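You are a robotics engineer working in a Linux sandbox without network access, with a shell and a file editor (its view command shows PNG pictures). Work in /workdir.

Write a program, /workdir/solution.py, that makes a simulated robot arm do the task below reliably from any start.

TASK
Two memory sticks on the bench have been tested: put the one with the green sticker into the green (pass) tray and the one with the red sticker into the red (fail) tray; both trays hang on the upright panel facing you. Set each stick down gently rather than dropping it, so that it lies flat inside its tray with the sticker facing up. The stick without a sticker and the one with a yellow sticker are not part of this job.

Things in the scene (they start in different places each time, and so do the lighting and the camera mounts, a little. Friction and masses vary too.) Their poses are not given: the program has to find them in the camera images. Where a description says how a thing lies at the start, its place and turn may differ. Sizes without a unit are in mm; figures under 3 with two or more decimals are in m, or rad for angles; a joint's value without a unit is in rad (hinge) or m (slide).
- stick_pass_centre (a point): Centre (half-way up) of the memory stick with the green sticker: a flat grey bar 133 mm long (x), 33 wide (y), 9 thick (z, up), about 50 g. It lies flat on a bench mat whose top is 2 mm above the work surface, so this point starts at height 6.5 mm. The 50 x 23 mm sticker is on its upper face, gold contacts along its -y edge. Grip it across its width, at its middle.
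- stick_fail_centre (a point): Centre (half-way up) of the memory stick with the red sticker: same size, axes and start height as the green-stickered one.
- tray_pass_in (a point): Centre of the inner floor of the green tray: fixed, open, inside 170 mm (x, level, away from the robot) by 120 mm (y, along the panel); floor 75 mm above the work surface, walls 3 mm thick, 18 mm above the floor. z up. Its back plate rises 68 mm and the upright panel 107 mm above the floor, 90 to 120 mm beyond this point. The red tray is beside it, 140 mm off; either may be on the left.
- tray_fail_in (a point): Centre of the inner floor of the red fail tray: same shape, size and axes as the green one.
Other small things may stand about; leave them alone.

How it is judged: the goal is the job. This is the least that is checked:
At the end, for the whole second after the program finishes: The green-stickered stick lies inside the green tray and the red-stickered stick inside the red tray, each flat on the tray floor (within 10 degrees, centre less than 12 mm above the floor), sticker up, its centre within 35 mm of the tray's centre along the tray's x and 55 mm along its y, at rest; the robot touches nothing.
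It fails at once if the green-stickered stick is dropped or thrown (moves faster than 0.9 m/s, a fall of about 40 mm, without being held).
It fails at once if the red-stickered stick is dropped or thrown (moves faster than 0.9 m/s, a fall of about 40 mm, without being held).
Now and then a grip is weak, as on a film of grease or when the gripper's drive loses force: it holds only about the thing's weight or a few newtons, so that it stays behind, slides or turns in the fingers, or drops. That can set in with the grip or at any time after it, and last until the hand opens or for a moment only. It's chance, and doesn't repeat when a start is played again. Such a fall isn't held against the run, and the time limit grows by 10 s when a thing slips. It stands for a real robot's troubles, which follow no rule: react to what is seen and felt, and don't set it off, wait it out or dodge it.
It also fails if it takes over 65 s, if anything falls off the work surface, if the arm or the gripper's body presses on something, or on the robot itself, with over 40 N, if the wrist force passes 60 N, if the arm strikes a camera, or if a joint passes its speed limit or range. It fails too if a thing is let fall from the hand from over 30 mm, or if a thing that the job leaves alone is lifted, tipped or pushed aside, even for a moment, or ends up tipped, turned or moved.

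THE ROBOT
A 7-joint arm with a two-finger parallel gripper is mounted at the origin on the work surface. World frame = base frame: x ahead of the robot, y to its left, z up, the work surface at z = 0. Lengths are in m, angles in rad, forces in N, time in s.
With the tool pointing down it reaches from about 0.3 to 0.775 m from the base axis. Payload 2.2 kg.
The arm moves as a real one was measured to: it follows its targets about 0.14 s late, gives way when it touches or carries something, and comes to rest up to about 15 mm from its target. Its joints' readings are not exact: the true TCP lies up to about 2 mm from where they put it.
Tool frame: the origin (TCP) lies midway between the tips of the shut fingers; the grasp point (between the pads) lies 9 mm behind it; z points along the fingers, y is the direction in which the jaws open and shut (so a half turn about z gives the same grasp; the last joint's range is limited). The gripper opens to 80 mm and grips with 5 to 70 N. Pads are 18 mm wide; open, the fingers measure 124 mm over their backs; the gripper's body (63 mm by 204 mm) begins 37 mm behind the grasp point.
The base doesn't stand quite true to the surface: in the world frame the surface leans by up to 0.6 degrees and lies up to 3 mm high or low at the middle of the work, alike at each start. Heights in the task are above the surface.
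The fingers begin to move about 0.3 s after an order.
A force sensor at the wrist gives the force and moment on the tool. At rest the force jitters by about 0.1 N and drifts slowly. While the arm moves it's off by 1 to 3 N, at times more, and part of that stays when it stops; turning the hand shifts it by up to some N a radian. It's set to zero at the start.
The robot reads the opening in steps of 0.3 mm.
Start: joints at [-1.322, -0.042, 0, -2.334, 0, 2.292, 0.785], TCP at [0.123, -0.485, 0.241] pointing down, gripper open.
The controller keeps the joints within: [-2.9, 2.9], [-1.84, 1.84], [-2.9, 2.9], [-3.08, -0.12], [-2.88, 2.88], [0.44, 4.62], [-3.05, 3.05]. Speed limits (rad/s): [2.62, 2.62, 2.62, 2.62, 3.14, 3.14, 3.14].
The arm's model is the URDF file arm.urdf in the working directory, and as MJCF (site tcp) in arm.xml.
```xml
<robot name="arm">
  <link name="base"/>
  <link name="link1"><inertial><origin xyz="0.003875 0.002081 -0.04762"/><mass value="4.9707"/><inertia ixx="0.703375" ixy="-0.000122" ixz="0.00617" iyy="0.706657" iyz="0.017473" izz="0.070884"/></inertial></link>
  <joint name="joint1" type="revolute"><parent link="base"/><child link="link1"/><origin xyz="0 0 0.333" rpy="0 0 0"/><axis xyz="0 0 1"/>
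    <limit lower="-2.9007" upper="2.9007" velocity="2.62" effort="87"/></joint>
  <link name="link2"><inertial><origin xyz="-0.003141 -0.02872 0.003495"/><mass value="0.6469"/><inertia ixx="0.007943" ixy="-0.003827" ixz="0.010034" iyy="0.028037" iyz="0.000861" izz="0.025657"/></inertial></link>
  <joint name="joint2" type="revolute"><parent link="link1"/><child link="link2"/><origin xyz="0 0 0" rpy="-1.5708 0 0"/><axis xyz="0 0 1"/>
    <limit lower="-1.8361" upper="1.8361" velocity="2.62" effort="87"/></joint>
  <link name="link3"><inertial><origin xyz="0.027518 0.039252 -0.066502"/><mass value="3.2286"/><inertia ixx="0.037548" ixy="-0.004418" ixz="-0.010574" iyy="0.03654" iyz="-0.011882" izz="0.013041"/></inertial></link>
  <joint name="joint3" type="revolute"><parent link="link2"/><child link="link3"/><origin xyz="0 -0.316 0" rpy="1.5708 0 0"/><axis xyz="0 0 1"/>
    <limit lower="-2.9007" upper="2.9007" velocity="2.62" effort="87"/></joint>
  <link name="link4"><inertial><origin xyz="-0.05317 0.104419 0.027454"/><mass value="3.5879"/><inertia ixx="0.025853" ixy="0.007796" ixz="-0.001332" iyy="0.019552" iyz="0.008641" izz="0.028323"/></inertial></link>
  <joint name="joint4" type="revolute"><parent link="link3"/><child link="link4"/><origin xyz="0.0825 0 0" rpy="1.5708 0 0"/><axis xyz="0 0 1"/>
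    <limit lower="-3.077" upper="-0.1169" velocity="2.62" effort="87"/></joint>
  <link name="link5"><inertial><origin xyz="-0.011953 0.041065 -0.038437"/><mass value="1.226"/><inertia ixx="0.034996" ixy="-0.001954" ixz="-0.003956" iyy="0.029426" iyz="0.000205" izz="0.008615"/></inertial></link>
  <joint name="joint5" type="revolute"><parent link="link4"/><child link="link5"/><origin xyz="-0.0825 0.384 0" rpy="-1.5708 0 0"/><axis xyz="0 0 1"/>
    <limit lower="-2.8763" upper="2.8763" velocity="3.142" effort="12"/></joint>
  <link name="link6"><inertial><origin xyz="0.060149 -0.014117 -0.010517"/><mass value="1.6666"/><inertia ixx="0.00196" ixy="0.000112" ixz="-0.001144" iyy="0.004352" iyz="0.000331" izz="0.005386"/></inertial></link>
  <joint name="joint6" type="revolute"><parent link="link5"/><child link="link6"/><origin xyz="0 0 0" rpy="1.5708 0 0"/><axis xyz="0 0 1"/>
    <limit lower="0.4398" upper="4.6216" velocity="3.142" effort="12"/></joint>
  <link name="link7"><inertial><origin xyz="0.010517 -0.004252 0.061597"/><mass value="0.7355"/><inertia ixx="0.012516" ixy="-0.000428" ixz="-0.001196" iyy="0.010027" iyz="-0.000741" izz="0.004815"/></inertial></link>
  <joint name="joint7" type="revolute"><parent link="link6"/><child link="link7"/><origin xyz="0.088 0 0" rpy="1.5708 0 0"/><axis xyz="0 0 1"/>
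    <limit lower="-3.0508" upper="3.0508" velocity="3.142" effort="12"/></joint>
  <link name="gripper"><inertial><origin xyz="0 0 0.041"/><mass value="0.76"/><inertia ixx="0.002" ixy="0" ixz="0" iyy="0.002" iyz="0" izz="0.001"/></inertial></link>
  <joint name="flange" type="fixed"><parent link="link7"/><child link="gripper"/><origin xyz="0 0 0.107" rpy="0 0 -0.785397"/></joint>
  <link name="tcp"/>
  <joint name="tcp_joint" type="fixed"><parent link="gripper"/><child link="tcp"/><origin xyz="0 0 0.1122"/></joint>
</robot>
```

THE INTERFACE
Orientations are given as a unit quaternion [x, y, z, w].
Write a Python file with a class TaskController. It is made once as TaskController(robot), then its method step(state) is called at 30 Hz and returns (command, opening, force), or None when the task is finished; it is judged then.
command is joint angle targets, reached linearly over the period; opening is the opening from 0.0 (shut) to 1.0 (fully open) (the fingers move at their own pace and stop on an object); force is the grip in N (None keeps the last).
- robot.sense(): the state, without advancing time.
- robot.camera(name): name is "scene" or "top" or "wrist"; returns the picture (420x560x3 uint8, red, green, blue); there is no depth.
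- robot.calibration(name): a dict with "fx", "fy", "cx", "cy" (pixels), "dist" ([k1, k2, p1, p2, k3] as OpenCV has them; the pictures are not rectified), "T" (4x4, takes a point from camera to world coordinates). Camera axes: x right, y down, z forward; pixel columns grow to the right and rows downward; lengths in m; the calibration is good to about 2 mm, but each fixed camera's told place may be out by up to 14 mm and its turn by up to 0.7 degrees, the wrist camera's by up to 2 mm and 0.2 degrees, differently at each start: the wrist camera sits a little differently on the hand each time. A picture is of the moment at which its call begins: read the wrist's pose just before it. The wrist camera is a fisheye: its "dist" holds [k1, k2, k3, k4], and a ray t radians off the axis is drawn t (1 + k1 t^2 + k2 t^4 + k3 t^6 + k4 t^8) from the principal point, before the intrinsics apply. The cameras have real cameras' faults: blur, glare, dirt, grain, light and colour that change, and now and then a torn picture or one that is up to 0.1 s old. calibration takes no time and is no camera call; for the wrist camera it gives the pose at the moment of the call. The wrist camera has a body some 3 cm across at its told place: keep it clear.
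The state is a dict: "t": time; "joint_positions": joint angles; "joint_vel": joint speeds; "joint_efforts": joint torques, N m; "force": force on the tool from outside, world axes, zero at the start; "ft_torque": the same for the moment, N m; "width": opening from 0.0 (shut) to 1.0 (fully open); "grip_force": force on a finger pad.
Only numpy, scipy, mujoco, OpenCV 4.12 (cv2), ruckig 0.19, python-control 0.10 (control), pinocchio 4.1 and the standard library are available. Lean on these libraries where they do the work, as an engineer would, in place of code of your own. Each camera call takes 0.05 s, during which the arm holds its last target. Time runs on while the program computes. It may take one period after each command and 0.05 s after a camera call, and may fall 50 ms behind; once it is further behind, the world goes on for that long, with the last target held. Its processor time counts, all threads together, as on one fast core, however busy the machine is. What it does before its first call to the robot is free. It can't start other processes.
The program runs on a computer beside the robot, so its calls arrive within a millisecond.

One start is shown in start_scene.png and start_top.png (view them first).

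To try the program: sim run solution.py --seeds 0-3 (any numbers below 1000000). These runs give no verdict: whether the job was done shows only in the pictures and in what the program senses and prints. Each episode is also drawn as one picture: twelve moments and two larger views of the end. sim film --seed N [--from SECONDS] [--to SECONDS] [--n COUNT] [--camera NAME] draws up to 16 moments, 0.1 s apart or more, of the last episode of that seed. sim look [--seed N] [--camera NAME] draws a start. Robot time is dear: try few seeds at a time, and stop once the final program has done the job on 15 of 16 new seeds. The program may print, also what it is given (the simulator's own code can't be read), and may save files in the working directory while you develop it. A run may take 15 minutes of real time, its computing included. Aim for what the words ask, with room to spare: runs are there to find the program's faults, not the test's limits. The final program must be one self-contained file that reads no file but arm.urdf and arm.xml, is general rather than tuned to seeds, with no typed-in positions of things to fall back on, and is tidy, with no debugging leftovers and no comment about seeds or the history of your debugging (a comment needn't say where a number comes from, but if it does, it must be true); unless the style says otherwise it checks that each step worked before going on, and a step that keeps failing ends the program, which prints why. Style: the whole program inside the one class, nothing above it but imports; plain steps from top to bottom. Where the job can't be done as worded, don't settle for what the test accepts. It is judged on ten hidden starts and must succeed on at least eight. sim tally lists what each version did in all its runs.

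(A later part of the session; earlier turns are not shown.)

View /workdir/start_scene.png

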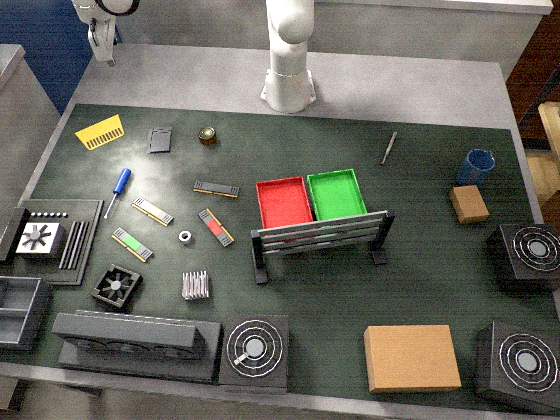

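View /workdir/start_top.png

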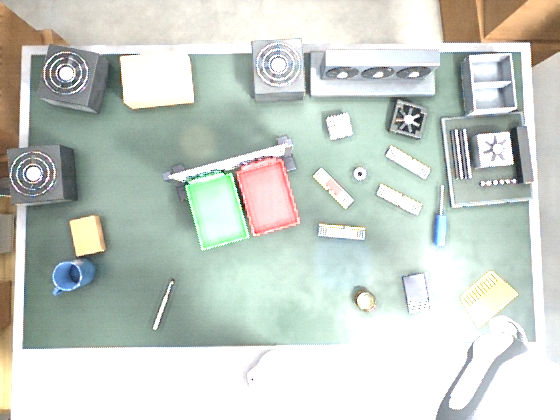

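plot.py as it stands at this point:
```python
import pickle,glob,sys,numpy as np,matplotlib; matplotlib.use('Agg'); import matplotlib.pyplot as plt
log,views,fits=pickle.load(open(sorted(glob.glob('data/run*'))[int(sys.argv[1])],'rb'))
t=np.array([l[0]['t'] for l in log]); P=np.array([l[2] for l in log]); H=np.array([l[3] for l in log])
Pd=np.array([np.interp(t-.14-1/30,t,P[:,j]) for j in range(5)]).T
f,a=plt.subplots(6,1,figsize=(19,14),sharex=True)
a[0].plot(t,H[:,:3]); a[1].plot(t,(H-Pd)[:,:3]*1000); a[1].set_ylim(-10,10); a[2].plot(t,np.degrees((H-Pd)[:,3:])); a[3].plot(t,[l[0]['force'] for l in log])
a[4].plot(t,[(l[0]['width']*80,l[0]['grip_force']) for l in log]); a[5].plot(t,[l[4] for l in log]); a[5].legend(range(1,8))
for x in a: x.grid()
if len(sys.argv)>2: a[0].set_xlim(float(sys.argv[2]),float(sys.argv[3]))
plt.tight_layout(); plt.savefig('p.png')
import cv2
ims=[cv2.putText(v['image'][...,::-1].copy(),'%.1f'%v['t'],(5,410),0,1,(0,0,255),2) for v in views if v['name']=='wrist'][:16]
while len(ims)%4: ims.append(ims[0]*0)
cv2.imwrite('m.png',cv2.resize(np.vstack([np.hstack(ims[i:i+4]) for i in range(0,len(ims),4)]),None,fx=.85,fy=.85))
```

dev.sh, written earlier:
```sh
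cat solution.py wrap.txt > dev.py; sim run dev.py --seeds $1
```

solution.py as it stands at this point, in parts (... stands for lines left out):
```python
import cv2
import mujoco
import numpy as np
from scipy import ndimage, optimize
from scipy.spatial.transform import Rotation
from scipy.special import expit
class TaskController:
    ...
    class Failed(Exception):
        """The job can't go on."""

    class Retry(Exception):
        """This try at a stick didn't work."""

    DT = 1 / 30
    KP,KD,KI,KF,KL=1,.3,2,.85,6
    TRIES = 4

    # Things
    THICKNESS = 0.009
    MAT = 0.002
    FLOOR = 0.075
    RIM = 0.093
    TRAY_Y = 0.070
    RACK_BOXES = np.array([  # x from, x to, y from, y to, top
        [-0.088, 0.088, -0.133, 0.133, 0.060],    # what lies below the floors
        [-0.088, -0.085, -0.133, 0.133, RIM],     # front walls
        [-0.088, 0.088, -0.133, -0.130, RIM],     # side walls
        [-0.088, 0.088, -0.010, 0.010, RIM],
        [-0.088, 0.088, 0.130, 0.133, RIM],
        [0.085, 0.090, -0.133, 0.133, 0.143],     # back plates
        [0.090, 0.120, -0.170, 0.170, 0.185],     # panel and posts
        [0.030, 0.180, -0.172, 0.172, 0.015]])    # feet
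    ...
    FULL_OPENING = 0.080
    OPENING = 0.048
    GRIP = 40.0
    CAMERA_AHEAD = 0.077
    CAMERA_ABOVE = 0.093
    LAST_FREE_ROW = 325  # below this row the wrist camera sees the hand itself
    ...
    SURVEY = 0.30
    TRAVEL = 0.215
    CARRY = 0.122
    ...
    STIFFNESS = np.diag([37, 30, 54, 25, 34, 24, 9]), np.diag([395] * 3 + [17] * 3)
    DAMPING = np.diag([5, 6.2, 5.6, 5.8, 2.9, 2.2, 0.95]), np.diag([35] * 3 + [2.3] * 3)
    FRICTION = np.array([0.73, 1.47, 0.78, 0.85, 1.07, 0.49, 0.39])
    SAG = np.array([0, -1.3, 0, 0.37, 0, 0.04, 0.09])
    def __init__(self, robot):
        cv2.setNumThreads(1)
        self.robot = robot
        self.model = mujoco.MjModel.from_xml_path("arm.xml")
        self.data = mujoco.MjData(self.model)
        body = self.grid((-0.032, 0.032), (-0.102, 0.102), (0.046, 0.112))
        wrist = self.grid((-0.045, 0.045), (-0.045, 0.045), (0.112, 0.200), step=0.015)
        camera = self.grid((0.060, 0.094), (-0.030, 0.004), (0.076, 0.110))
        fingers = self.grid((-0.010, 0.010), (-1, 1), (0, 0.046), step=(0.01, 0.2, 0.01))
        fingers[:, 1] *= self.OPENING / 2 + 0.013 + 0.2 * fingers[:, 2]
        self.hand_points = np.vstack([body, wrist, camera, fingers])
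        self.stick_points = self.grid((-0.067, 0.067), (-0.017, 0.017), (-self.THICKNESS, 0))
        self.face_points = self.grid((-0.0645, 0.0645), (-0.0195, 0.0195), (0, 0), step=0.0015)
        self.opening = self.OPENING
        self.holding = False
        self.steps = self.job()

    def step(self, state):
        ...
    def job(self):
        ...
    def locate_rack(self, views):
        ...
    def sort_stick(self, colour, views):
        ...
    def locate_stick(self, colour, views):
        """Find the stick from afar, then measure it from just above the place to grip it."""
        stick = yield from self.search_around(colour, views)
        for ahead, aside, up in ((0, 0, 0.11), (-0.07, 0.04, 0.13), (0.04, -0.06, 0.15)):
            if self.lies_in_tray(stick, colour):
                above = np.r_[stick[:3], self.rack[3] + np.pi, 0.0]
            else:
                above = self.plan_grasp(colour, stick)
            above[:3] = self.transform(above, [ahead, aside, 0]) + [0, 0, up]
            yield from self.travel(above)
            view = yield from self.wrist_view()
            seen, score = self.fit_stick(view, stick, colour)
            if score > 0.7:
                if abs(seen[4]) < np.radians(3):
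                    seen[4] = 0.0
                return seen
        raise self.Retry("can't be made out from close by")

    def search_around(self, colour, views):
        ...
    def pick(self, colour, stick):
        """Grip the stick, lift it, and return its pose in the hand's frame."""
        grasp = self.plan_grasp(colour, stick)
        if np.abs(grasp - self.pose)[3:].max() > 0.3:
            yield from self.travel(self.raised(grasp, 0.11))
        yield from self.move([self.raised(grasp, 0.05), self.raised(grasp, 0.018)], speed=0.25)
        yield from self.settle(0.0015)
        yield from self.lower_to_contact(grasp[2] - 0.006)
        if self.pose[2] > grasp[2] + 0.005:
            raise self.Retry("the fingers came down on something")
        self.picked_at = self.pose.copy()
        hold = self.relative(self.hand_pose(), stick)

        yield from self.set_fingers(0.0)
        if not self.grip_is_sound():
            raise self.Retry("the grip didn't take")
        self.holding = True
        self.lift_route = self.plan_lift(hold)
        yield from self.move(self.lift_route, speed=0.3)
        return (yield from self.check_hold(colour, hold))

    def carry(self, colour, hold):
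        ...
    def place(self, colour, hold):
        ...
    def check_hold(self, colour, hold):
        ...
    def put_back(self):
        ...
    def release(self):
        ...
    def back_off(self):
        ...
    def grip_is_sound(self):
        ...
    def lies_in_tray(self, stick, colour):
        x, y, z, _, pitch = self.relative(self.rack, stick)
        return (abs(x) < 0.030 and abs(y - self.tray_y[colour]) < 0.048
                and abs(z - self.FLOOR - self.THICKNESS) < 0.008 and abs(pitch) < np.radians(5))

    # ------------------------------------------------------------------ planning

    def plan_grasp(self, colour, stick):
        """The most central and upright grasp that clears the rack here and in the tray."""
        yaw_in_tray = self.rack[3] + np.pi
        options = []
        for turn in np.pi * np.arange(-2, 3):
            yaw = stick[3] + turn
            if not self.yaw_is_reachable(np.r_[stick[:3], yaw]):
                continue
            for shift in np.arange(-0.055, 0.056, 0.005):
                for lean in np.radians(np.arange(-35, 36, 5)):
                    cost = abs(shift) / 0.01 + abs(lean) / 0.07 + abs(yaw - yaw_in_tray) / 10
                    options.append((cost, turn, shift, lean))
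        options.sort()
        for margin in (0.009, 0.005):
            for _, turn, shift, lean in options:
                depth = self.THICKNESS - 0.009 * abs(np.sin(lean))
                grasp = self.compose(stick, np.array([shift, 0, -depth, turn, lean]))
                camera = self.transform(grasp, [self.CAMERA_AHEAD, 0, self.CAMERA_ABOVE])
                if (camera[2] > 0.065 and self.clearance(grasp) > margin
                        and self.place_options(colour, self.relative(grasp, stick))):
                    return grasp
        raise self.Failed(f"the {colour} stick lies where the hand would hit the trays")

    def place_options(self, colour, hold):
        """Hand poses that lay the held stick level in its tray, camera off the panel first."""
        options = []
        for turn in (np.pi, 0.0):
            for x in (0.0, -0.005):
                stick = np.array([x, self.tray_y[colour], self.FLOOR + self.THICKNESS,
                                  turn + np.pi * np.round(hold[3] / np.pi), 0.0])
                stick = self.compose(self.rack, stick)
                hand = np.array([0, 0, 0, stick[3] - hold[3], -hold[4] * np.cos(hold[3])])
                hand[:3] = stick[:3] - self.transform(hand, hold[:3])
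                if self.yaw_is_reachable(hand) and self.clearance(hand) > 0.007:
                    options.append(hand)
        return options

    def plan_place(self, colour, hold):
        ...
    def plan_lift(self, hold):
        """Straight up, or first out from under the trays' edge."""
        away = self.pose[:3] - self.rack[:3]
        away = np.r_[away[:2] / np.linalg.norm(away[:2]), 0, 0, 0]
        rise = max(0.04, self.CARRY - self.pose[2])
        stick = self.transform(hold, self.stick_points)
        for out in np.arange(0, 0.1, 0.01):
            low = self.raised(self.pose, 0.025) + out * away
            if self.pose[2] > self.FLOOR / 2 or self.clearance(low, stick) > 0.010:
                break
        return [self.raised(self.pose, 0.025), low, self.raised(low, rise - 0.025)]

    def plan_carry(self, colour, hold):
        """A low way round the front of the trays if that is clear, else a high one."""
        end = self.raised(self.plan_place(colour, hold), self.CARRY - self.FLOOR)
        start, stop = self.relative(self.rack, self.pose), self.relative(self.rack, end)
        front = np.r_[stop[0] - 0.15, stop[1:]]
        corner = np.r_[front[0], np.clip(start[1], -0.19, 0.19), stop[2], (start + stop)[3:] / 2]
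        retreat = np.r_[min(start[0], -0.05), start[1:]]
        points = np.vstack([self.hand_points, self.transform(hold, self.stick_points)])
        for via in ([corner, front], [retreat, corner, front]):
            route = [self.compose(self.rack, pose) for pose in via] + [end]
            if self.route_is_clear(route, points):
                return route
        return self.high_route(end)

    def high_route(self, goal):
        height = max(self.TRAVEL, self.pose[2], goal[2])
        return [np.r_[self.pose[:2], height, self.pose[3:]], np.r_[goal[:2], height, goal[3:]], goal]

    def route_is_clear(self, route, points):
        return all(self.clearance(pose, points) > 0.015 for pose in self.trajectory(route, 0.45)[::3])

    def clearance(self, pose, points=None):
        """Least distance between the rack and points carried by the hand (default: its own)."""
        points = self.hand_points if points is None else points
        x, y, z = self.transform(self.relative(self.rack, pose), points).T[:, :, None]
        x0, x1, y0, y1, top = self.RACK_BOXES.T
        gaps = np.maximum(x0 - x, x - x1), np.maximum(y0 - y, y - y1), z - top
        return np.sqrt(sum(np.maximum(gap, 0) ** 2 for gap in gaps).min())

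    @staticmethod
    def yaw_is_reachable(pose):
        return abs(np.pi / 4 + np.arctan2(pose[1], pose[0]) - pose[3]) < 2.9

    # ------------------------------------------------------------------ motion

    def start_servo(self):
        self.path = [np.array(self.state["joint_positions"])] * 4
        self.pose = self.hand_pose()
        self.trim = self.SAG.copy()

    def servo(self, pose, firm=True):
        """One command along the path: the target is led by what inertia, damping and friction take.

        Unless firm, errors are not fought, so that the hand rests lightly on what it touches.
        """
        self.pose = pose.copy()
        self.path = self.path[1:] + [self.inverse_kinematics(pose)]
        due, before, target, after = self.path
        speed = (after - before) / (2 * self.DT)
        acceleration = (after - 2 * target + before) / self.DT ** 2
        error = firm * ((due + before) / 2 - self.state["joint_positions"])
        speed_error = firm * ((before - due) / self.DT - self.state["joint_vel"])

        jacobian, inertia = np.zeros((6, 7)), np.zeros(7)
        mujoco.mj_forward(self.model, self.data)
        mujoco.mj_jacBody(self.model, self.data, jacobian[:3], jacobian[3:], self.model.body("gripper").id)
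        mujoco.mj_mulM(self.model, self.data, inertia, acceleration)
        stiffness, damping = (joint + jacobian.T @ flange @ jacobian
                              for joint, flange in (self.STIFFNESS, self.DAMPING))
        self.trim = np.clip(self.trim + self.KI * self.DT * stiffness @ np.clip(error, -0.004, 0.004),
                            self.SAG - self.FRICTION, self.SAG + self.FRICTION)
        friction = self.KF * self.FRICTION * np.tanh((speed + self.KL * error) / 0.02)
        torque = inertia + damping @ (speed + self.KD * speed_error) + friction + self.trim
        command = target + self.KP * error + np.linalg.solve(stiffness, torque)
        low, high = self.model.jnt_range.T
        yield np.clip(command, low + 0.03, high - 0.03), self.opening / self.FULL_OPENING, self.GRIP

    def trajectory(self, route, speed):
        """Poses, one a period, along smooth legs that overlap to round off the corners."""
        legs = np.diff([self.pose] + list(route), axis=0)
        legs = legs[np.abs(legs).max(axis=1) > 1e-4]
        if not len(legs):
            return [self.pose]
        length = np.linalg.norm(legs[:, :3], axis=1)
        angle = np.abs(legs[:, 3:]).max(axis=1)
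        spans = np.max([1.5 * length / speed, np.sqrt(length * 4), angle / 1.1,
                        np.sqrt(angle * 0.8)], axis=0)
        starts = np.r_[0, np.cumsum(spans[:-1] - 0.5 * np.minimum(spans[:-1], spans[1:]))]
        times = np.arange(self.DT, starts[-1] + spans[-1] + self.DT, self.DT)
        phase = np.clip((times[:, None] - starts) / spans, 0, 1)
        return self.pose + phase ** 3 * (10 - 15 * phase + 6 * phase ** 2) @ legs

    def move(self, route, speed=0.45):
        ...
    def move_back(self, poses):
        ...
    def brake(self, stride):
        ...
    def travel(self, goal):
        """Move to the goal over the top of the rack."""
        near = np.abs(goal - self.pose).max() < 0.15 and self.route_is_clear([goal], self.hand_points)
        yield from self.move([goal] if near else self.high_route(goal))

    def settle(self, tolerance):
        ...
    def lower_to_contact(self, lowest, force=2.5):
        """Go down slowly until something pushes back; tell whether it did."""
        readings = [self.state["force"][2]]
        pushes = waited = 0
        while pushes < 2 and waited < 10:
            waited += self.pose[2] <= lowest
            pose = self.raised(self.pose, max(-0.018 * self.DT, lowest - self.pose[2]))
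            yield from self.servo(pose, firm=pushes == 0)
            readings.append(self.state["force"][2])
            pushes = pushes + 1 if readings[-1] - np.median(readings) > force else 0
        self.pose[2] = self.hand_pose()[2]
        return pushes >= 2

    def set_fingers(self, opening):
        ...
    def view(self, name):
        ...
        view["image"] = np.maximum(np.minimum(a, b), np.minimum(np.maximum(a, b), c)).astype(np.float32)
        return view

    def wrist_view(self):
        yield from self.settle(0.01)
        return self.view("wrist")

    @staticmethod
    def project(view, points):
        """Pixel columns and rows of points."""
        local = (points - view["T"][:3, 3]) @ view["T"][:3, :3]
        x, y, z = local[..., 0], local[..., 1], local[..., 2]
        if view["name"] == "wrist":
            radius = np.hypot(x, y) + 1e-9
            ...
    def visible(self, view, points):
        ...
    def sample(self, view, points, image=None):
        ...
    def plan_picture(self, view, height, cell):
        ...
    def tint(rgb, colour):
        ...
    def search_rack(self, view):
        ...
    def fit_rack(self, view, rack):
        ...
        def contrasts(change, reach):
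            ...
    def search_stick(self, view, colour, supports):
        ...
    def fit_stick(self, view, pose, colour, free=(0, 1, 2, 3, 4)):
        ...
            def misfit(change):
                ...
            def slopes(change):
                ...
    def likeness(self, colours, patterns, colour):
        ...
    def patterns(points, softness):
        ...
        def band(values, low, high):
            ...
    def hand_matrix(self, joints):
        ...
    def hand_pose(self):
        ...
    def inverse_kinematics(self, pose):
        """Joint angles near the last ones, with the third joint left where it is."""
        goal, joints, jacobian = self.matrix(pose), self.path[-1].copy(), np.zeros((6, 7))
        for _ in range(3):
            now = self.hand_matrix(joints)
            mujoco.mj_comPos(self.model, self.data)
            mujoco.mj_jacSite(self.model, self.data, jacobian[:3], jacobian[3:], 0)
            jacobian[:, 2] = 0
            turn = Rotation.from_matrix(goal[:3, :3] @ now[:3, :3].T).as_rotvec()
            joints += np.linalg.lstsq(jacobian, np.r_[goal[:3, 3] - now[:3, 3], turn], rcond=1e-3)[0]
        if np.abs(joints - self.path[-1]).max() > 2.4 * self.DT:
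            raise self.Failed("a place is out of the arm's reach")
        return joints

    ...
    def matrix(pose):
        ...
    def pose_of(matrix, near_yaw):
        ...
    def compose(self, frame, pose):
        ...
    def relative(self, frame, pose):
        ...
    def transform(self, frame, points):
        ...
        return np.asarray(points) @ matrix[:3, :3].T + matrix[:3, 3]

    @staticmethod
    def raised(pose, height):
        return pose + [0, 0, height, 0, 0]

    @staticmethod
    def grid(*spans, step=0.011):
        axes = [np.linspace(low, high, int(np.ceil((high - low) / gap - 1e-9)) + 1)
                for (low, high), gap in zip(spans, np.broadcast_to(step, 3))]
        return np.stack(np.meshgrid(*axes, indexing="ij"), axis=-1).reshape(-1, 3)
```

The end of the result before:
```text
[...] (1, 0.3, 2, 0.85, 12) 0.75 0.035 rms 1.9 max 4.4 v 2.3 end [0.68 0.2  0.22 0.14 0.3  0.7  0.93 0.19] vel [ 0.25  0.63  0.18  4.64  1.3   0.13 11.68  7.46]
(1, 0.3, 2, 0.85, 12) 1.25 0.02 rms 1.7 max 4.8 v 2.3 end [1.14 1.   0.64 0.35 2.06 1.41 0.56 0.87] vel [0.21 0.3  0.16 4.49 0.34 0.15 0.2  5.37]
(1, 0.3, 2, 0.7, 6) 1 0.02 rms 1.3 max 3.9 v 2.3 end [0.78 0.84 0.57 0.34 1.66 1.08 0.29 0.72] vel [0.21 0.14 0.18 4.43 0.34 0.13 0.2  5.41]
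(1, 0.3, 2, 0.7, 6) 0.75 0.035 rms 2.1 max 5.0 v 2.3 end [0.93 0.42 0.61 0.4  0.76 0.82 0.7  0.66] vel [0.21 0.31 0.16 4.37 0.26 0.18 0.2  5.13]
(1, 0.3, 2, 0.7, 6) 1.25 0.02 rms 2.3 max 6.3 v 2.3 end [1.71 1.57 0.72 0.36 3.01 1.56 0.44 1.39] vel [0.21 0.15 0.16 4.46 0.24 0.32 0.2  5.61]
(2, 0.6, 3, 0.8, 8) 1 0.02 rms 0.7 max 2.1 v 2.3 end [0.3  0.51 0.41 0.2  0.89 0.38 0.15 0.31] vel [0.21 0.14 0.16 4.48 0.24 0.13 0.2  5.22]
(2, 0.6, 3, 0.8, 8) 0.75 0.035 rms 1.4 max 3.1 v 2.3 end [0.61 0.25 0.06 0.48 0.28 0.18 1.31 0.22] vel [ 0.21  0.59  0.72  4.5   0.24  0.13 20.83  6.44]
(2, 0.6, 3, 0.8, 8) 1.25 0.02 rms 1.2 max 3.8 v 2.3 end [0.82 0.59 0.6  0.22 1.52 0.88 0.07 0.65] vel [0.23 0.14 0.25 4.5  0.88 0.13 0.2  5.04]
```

```bash
cd /workdir; python3 - <<'E'
s=open('solution.py').read()
def rep(a,b):
    global s
    assert a in s,a
    s=s.replace(a,b)
def block(a,b,new):
    global s
    i=s.index(a); j=s.index(b,i); s=s[:i]+new+s[j:]
rep("    KP,KD,KI,KF,KL=1,.3,2,.85,6\n","")
rep('''        speed_error = firm * ((before - due) / self.DT - self.state["joint_vel"])\n''','')
rep("self.KI *","3 *"); rep("self.KF *","0.8 *"); rep("self.KL *","6 *"); rep("(speed + self.KD * speed_error)","speed"); rep("self.KP * error","error")
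block('''        times = np.arange(self.DT, starts''','    def move(','''
        def poses(stride):
            times = np.arange(0, starts[-1] + spans[-1] + stride, stride)
            phase = np.clip((times[:, None] - starts) / spans, 0, 1)
            return self.pose + phase ** 3 * (10 - 15 * phase + 6 * phase ** 2) @ legs

        x, y, _, yaw, _ = poses(self.DT).T
        bearing = np.arctan2(y, x)
        haste = max(1, np.abs(np.diff([bearing / 1.7, (bearing - yaw) / 2.2])).max() / self.DT)
        return poses(self.DT / haste)[1:]

''')
rep('''        if np.abs(joints - self.path[-1]).max() > 2.4 * self.DT:''','''        if np.any(np.abs(joints - self.path[-1]) > 0.9 * self.SPEED_LIMITS * self.DT):''')
rep("    SAG =","    SPEED_LIMITS = np.array([2.62] * 4 + [3.14] * 3)\n    SAG =")
rep('''        self.pose[2] = self.hand_pose()[2]
''','''        self.pose = self.hand_pose()
        self.path = [np.array(self.state["joint_positions"])] * 4
''')
# grasp planning with skew
block('''        fingers = self.grid''','''        self.stick_points''','''        self.body_points = np.vstack([body, wrist, camera])
''')
block('    def plan_grasp','    def place_options','''    def plan_grasp(self, colour, stick):
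        """The most central, upright and square grasp that clears the rack here and in the tray.

        Returns the hand's pose, the opening to come down with, and the stick's pose in the shut hand.
        """
        options = []
        for turn in np.pi * np.arange(-2, 3):
            for skew in np.radians(np.arange(-40, 41, 10)):
                if not self.yaw_is_reachable(stick + [0, 0, 0, turn + skew, 0]):
                    continue
                swing = abs(stick[3] + turn - self.rack[3] - np.pi)
                farthest = 0.062 - 0.0165 * abs(np.tan(skew)) - 0.009 / np.cos(skew)
                for shift in 0.005 * np.arange(-10, 11):
                    for lean in np.radians([0, -10, 10, -18, 18, -25, 25, -30, 30, -35, 35]):
                        cost = abs(shift) / 0.01 + abs(lean) / 0.07 + abs(skew) / 0.07 + swing / 10
                        if abs(shift) <= farthest:
                            options.append((cost, turn, skew, shift, lean))
        options.sort()
        for margin in (0.008, 0.004):
            for _, turn, skew, shift, lean in options:
                depth = self.THICKNESS - 0.009 * abs(np.sin(lean))
                grasp = self.compose(stick, np.array([shift, 0, -depth, turn + skew, lean]))
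                hold = self.relative(np.array([shift, 0, -depth, turn, lean]), np.zeros(5))
                opening = self.OPENING + 0.033 * (1 / np.cos(skew) - 1) + 0.018 * abs(np.tan(skew))
                camera = self.transform(grasp, [self.CAMERA_AHEAD, 0, self.CAMERA_ABOVE])
                if (camera[2] > 0.065 and self.clearance(grasp, self.hand_points(opening)) > margin
                        and self.place_options(colour, hold)):
                    return grasp, opening, hold
        raise self.Failed(f"the {colour} stick lies where the hand would hit the trays")

''')
rep("self.clearance(hand) > 0.007","self.clearance(hand, self.hand_points(self.OPENING)) > 0.007")
rep("np.vstack([self.hand_points,","np.vstack([self.hand_points(self.OPENING),")
rep("self.route_is_clear([goal], self.hand_points)","self.route_is_clear([goal], self.hand_points(self.OPENING))")
block('    def clearance','    @staticmethod\n    def yaw_is','''    def clearance(self, pose, points):
        """Least distance between the rack and points carried by the hand."""
        x, y, z = self.transform(self.relative(self.rack, pose), points).T[:, None, :]
        x0, x1, y0, y1, top = self.RACK_BOXES.T[:, :, None]
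        gaps = np.maximum(x0 - x, x - x1), np.maximum(y0 - y, y - y1), z - top
        return np.sqrt(sum(np.maximum(gap, 0) ** 2 for gap in gaps).min())

    def hand_points(self, opening):
        fingers = self.finger_points.copy()
        fingers[:, 1] *= opening / 2 + 0.013 + 0.2 * fingers[:, 2]
        return np.vstack([self.body_points, fingers])

''')
rep('''        self.body_points = np.vstack([body, wrist, camera])
''','''        self.body_points = np.vstack([body, wrist, camera])
        self.finger_points = self.grid((-0.010, 0.010), (-1, 1), (0, 0.046), step=(0.01, 0.2, 0.012))
''')
rep('''def grid(*spans, step=0.011):
''','''def grid(*spans, step=0.011):
        """Points on the surface of a box."""
''')
rep('''        return np.stack(np.meshgrid(*axes, indexing="ij"), axis=-1).reshape(-1, 3)''','''        points = np.stack(np.meshgrid(*axes, indexing="ij"), axis=-1).reshape(-1, 3)
        return points[np.isclose(points[:, :, None], spans).any(axis=(1, 2))]''')
rep("above = self.plan_grasp(colour, stick)","above = self.plan_grasp(colour, stick)[0]")
rep('''        grasp = self.plan_grasp(colour, stick)
''','''        grasp, self.opening, hold = self.plan_grasp(colour, stick)
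''')
rep('''        hold = self.relative(self.hand_pose(), stick)
''','''        hold[:3] += self.relative(self.pose, grasp)[:3] * [1, 0, 1]
''')
open('solution.py','w').write(s)
E
cat > hard.py <<'E'
import numpy as np,time
from solution import TaskController as TC
np.set_printoptions(precision=3,suppress=True,linewidth=200)
c=TC(None); print(len(c.hand_points(.05)))
for n,rack,rel in [(119,[.55,.1,.3],[-.13,-.055,1.315]),(136,[.485,.09,.3],[-.134,-.076,-1.553]),(136,[.485,.09,.3],[-.036,-.172,-.87]),(138,[.535,.2,.31],[-.015,-.195,-.27]),(131,[.51,.15,.3],[-.07,-.15,-3.39]),(6,[.5276,.1863,.417],[-.091,-.188,-2.75])]:
  c.rack=np.array([*rack[:2],0,rack[2],0]); st=c.compose(c.rack,np.array([*rel[:2],.011,rel[2],0])); st[3]=(st[3]+np.pi)%(2*np.pi)-np.pi
  for ty in (.07,-.07):
    c.tray_y={'g':ty}; t=time.time()
    try: g,o,h=c.plan_grasp('g',st); print(n,g,o,h,'skew',np.degrees((g[3]-st[3]+np.pi/2)%np.pi-np.pi/2),time.time()-t)
    except TC.Failed: print(n,'fail',time.time()-t)
E
OMP_NUM_THREADS=1 python3 hard.py;  sh dev.sh 5-7
```

```text
984
119 [ 0.444 -0.031  0.007  1.091 -0.611] 0.06349742261192856 [ 0.035  0.    -0.02   0.     0.611] skew -29.999999999999993 1.0907394886016846
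119 [ 0.444 -0.031  0.007  1.091 -0.611] 0.06349742261192856 [ 0.035  0.    -0.02   0.     0.611] skew -29.999999999999993 0.8982059955596924
136 fail 1.9869766235351562
136 fail 2.072164297103882
136 [ 0.506 -0.088  0.002  1.873 -0.   ] 0.07318223390915624 [ 0.005  0.     0.009 -3.142 -0.   ] skew -40.00000000000001 0.30814433097839355
136 [ 0.506 -0.088  0.002  1.873 -0.   ] 0.07318223390915624 [ 0.005  0.     0.009 -3.142 -0.   ] skew -40.00000000000001 0.3283703327178955
138 fail 1.833890676498413
138 fail 2.0591607093811035
131 [ 0.443 -0.016  0.006  0.226 -0.436] 0.05168296384498196 [ 0.043  0.    -0.014 -3.142 -0.436] skew 9.99999999999999 0.5739195346832275
131 [ 0.443 -0.016  0.006  0.226 -0.436] 0.05168296384498196 [ 0.043  0.    -0.014 -3.142 -0.436] skew 9.99999999999999 0.5642869472503662
6 [ 0.507 -0.037  0.002  0.809 -0.   ] 0.048 [ 0.02   0.     0.009 -3.142 -0.   ] skew 0.0 0.0103912353515625
6 [ 0.507 -0.037  0.002  0.809 -0.   ] 0.048 [ 0.02   0.     0.009 -3.142 -0.   ] skew 0.0 0.010044336318969727
seed 5: stopped at 0.30 s: the program stopped with an error, or used up its computing time (0.3 s)
  peaks (forces smoothed over 0.04 s; joint_speed as a share of its limit): {'wrist_N': 0.04, 'joint_speed': 0.0}
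  printed:
    Traceback (most recent call last):
      File "/workdir/dev.py", line 731, in step
        else: s.log.append((st,o,s.pose.copy(),s.hand_pose(),s.offset.copy()))
                                                             ^^^^^^^^
    AttributeError: 'TaskController' object has no attribute 'offset'
seed 6: stopped at 0.30 s: the program stopped with an error, or used up its computing time (0.3 s)
  peaks (forces smoothed over 0.04 s; joint_speed as a share of its limit): {'wrist_N': 0.04, 'joint_speed': 0.0}
  printed:
    Traceback (most recent call last):
      File "/workdir/dev.py", line 731, in step
        else: s.log.append((st,o,s.pose.copy(),s.hand_pose(),s.offset.copy()))
                                                             ^^^^^^^^
    AttributeError: 'TaskController' object has no attribute 'offset'
seed 7: stopped at 0.30 s: the program stopped with an error, or used up its computing time (0.3 s)
  peaks (forces smoothed over 0.04 s; joint_speed as a share of its limit): {'wrist_N': 0.04, 'joint_speed': 0.0}
  printed:
    Traceback (most recent call last):
      File "/workdir/dev.py", line 731, in step
        else: s.log.append((st,o,s.pose.copy(),s.hand_pose(),s.offset.copy()))
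                                                             ^^^^^^^^
    AttributeError: 'TaskController' object has no attribute 'offset'
3 run
```

```bash
cd /workdir; sed -i 's/s.offset.copy()/s.trim.copy()/' wrap.txt; sed -i 's/t-.14-1\/30/t-.085/' plot.py; python3 -c "
import cv2,numpy as np
S=[102,119,131,136,138,143,149,162,165,173,176,168]
ims=[cv2.putText(cv2.resize(cv2.imread(f'looks/top_{s}.png')[70:290,160:440],None,fx=1.7,fy=1.7),str(s),(5,360),0,1,(0,0,255),2) for s in S]
cv2.imwrite('h.png',np.vstack([np.hstack(ims[i:i+4]) for i in range(0,12,4)]))"; sh dev.sh 6; python3 plot.py -1
```

View /workdir/h.png

View /workdir/p.png

```text
seed 6: ran (28.25 s, 0.78 s of it while the program computed)
  peaks (forces smoothed over 0.04 s; joint_speed as a share of its limit): {'wrist_N': 11.21, 'joint_speed': 0.68}
  printed:
    3.6 rack [0.524  0.183  0.     0.4189 0.    ] (array([0.5274, 0.1869, 0.    , 0.4156, 0.    ]), np.float64(1.0)) {'green': 0.07, 'red': -0.07}
    3.6 search green wrist [ 0.5194 -0.021   0.011  -2.3322  0.    ]
    5.7 fit green [ 0.5194 -0.021   0.011  -2.3322  0.    ] -> [ 0.52   -0.0214  0.0121 -2.3308 -0.0095] 0.97
    8.1 contact True low -0.0029 at [ 0.5061 -0.0361 -0.0011  0.8111 -0.0001] err [0. 0. 0. 0. 0.]
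    8.7 fingers 32.3 39.8 F [-4.7707 -1.4603  2.183 ]
    9.7 fit green [ 0.0202  0.      0.0132 -3.1416 -0.    ] -> [ 0.0199 -0.0003  0.0127 -3.1496 -0.04  ] 0.88
    12.3 fit green [ 0.0199 -0.0003  0.0127 -3.1496 -0.04  ] -> [ 0.0201  0.0001  0.011  -3.1573 -0.0127] 0.95
    13.8 contact True low 0.0607 at [ 0.5171  0.2588  0.0725  3.5724 -0.0125] err [0. 0. 0. 0. 0.]
    14.5 fingers 48.0 0.8 F [ 2.0899 -4.3274  1.7277]
    15.3 fit green [ 0.499   0.2504  0.0838  0.4151 -0.0002] -> [ 0.4995  0.2509  0.0854  0.4127 -0.0104] 0.96
    The green stick lies in its tray at 15.3 s.
    15.3 search red wrist [ 0.6404 -0.1459  0.011  -3.1351  0.    ]
    17.8 fit red [ 0.6404 -0.1459  0.011  -3.1351  0.    ] -> [ 0.6407 -0.1473  0.0113 -3.1393 -0.0096] 0.92
    20.2 contact True low -0.0037 at [ 0.6407 -0.1472 -0.0021  3.1449  0.0002] err [0. 0. 0. 0. 0.]
    20.8 fingers 32.3 40.1 F [ 1.1454 -2.7822  1.7031]
    21.8 fit red [ 0.      0.      0.0134 -6.2832 -0.    ] -> [ 0.001  -0.0005  0.0134 -6.2782  0.    ] 0.78
    23.8 fit red [ 0.001  -0.0005  0.0134 -6.2782  0.    ] -> [ 0.0008 -0.0008  0.0122 -6.2845 -0.0064] 0.88
    25.3 contact True low 0.0598 at [0.5564 0.1226 0.0721 3.5593 0.0059] err [0. 0. 0. 0. 0.]
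    26.0 fingers 48.0 0.6 F [ 1.9256 -3.9831  1.5414]
    26.8 fit red [ 0.5553  0.1229  0.0843 -2.7253 -0.0005] -> [ 0.556   0.1233  0.0843 -2.7216  0.0108] 0.92
    The red stick lies in its tray at 26.8 s.
    Done at 26.8 s.
seed 6 drawn, picture: /workdir/pics/film_7_6.png
1 run
```

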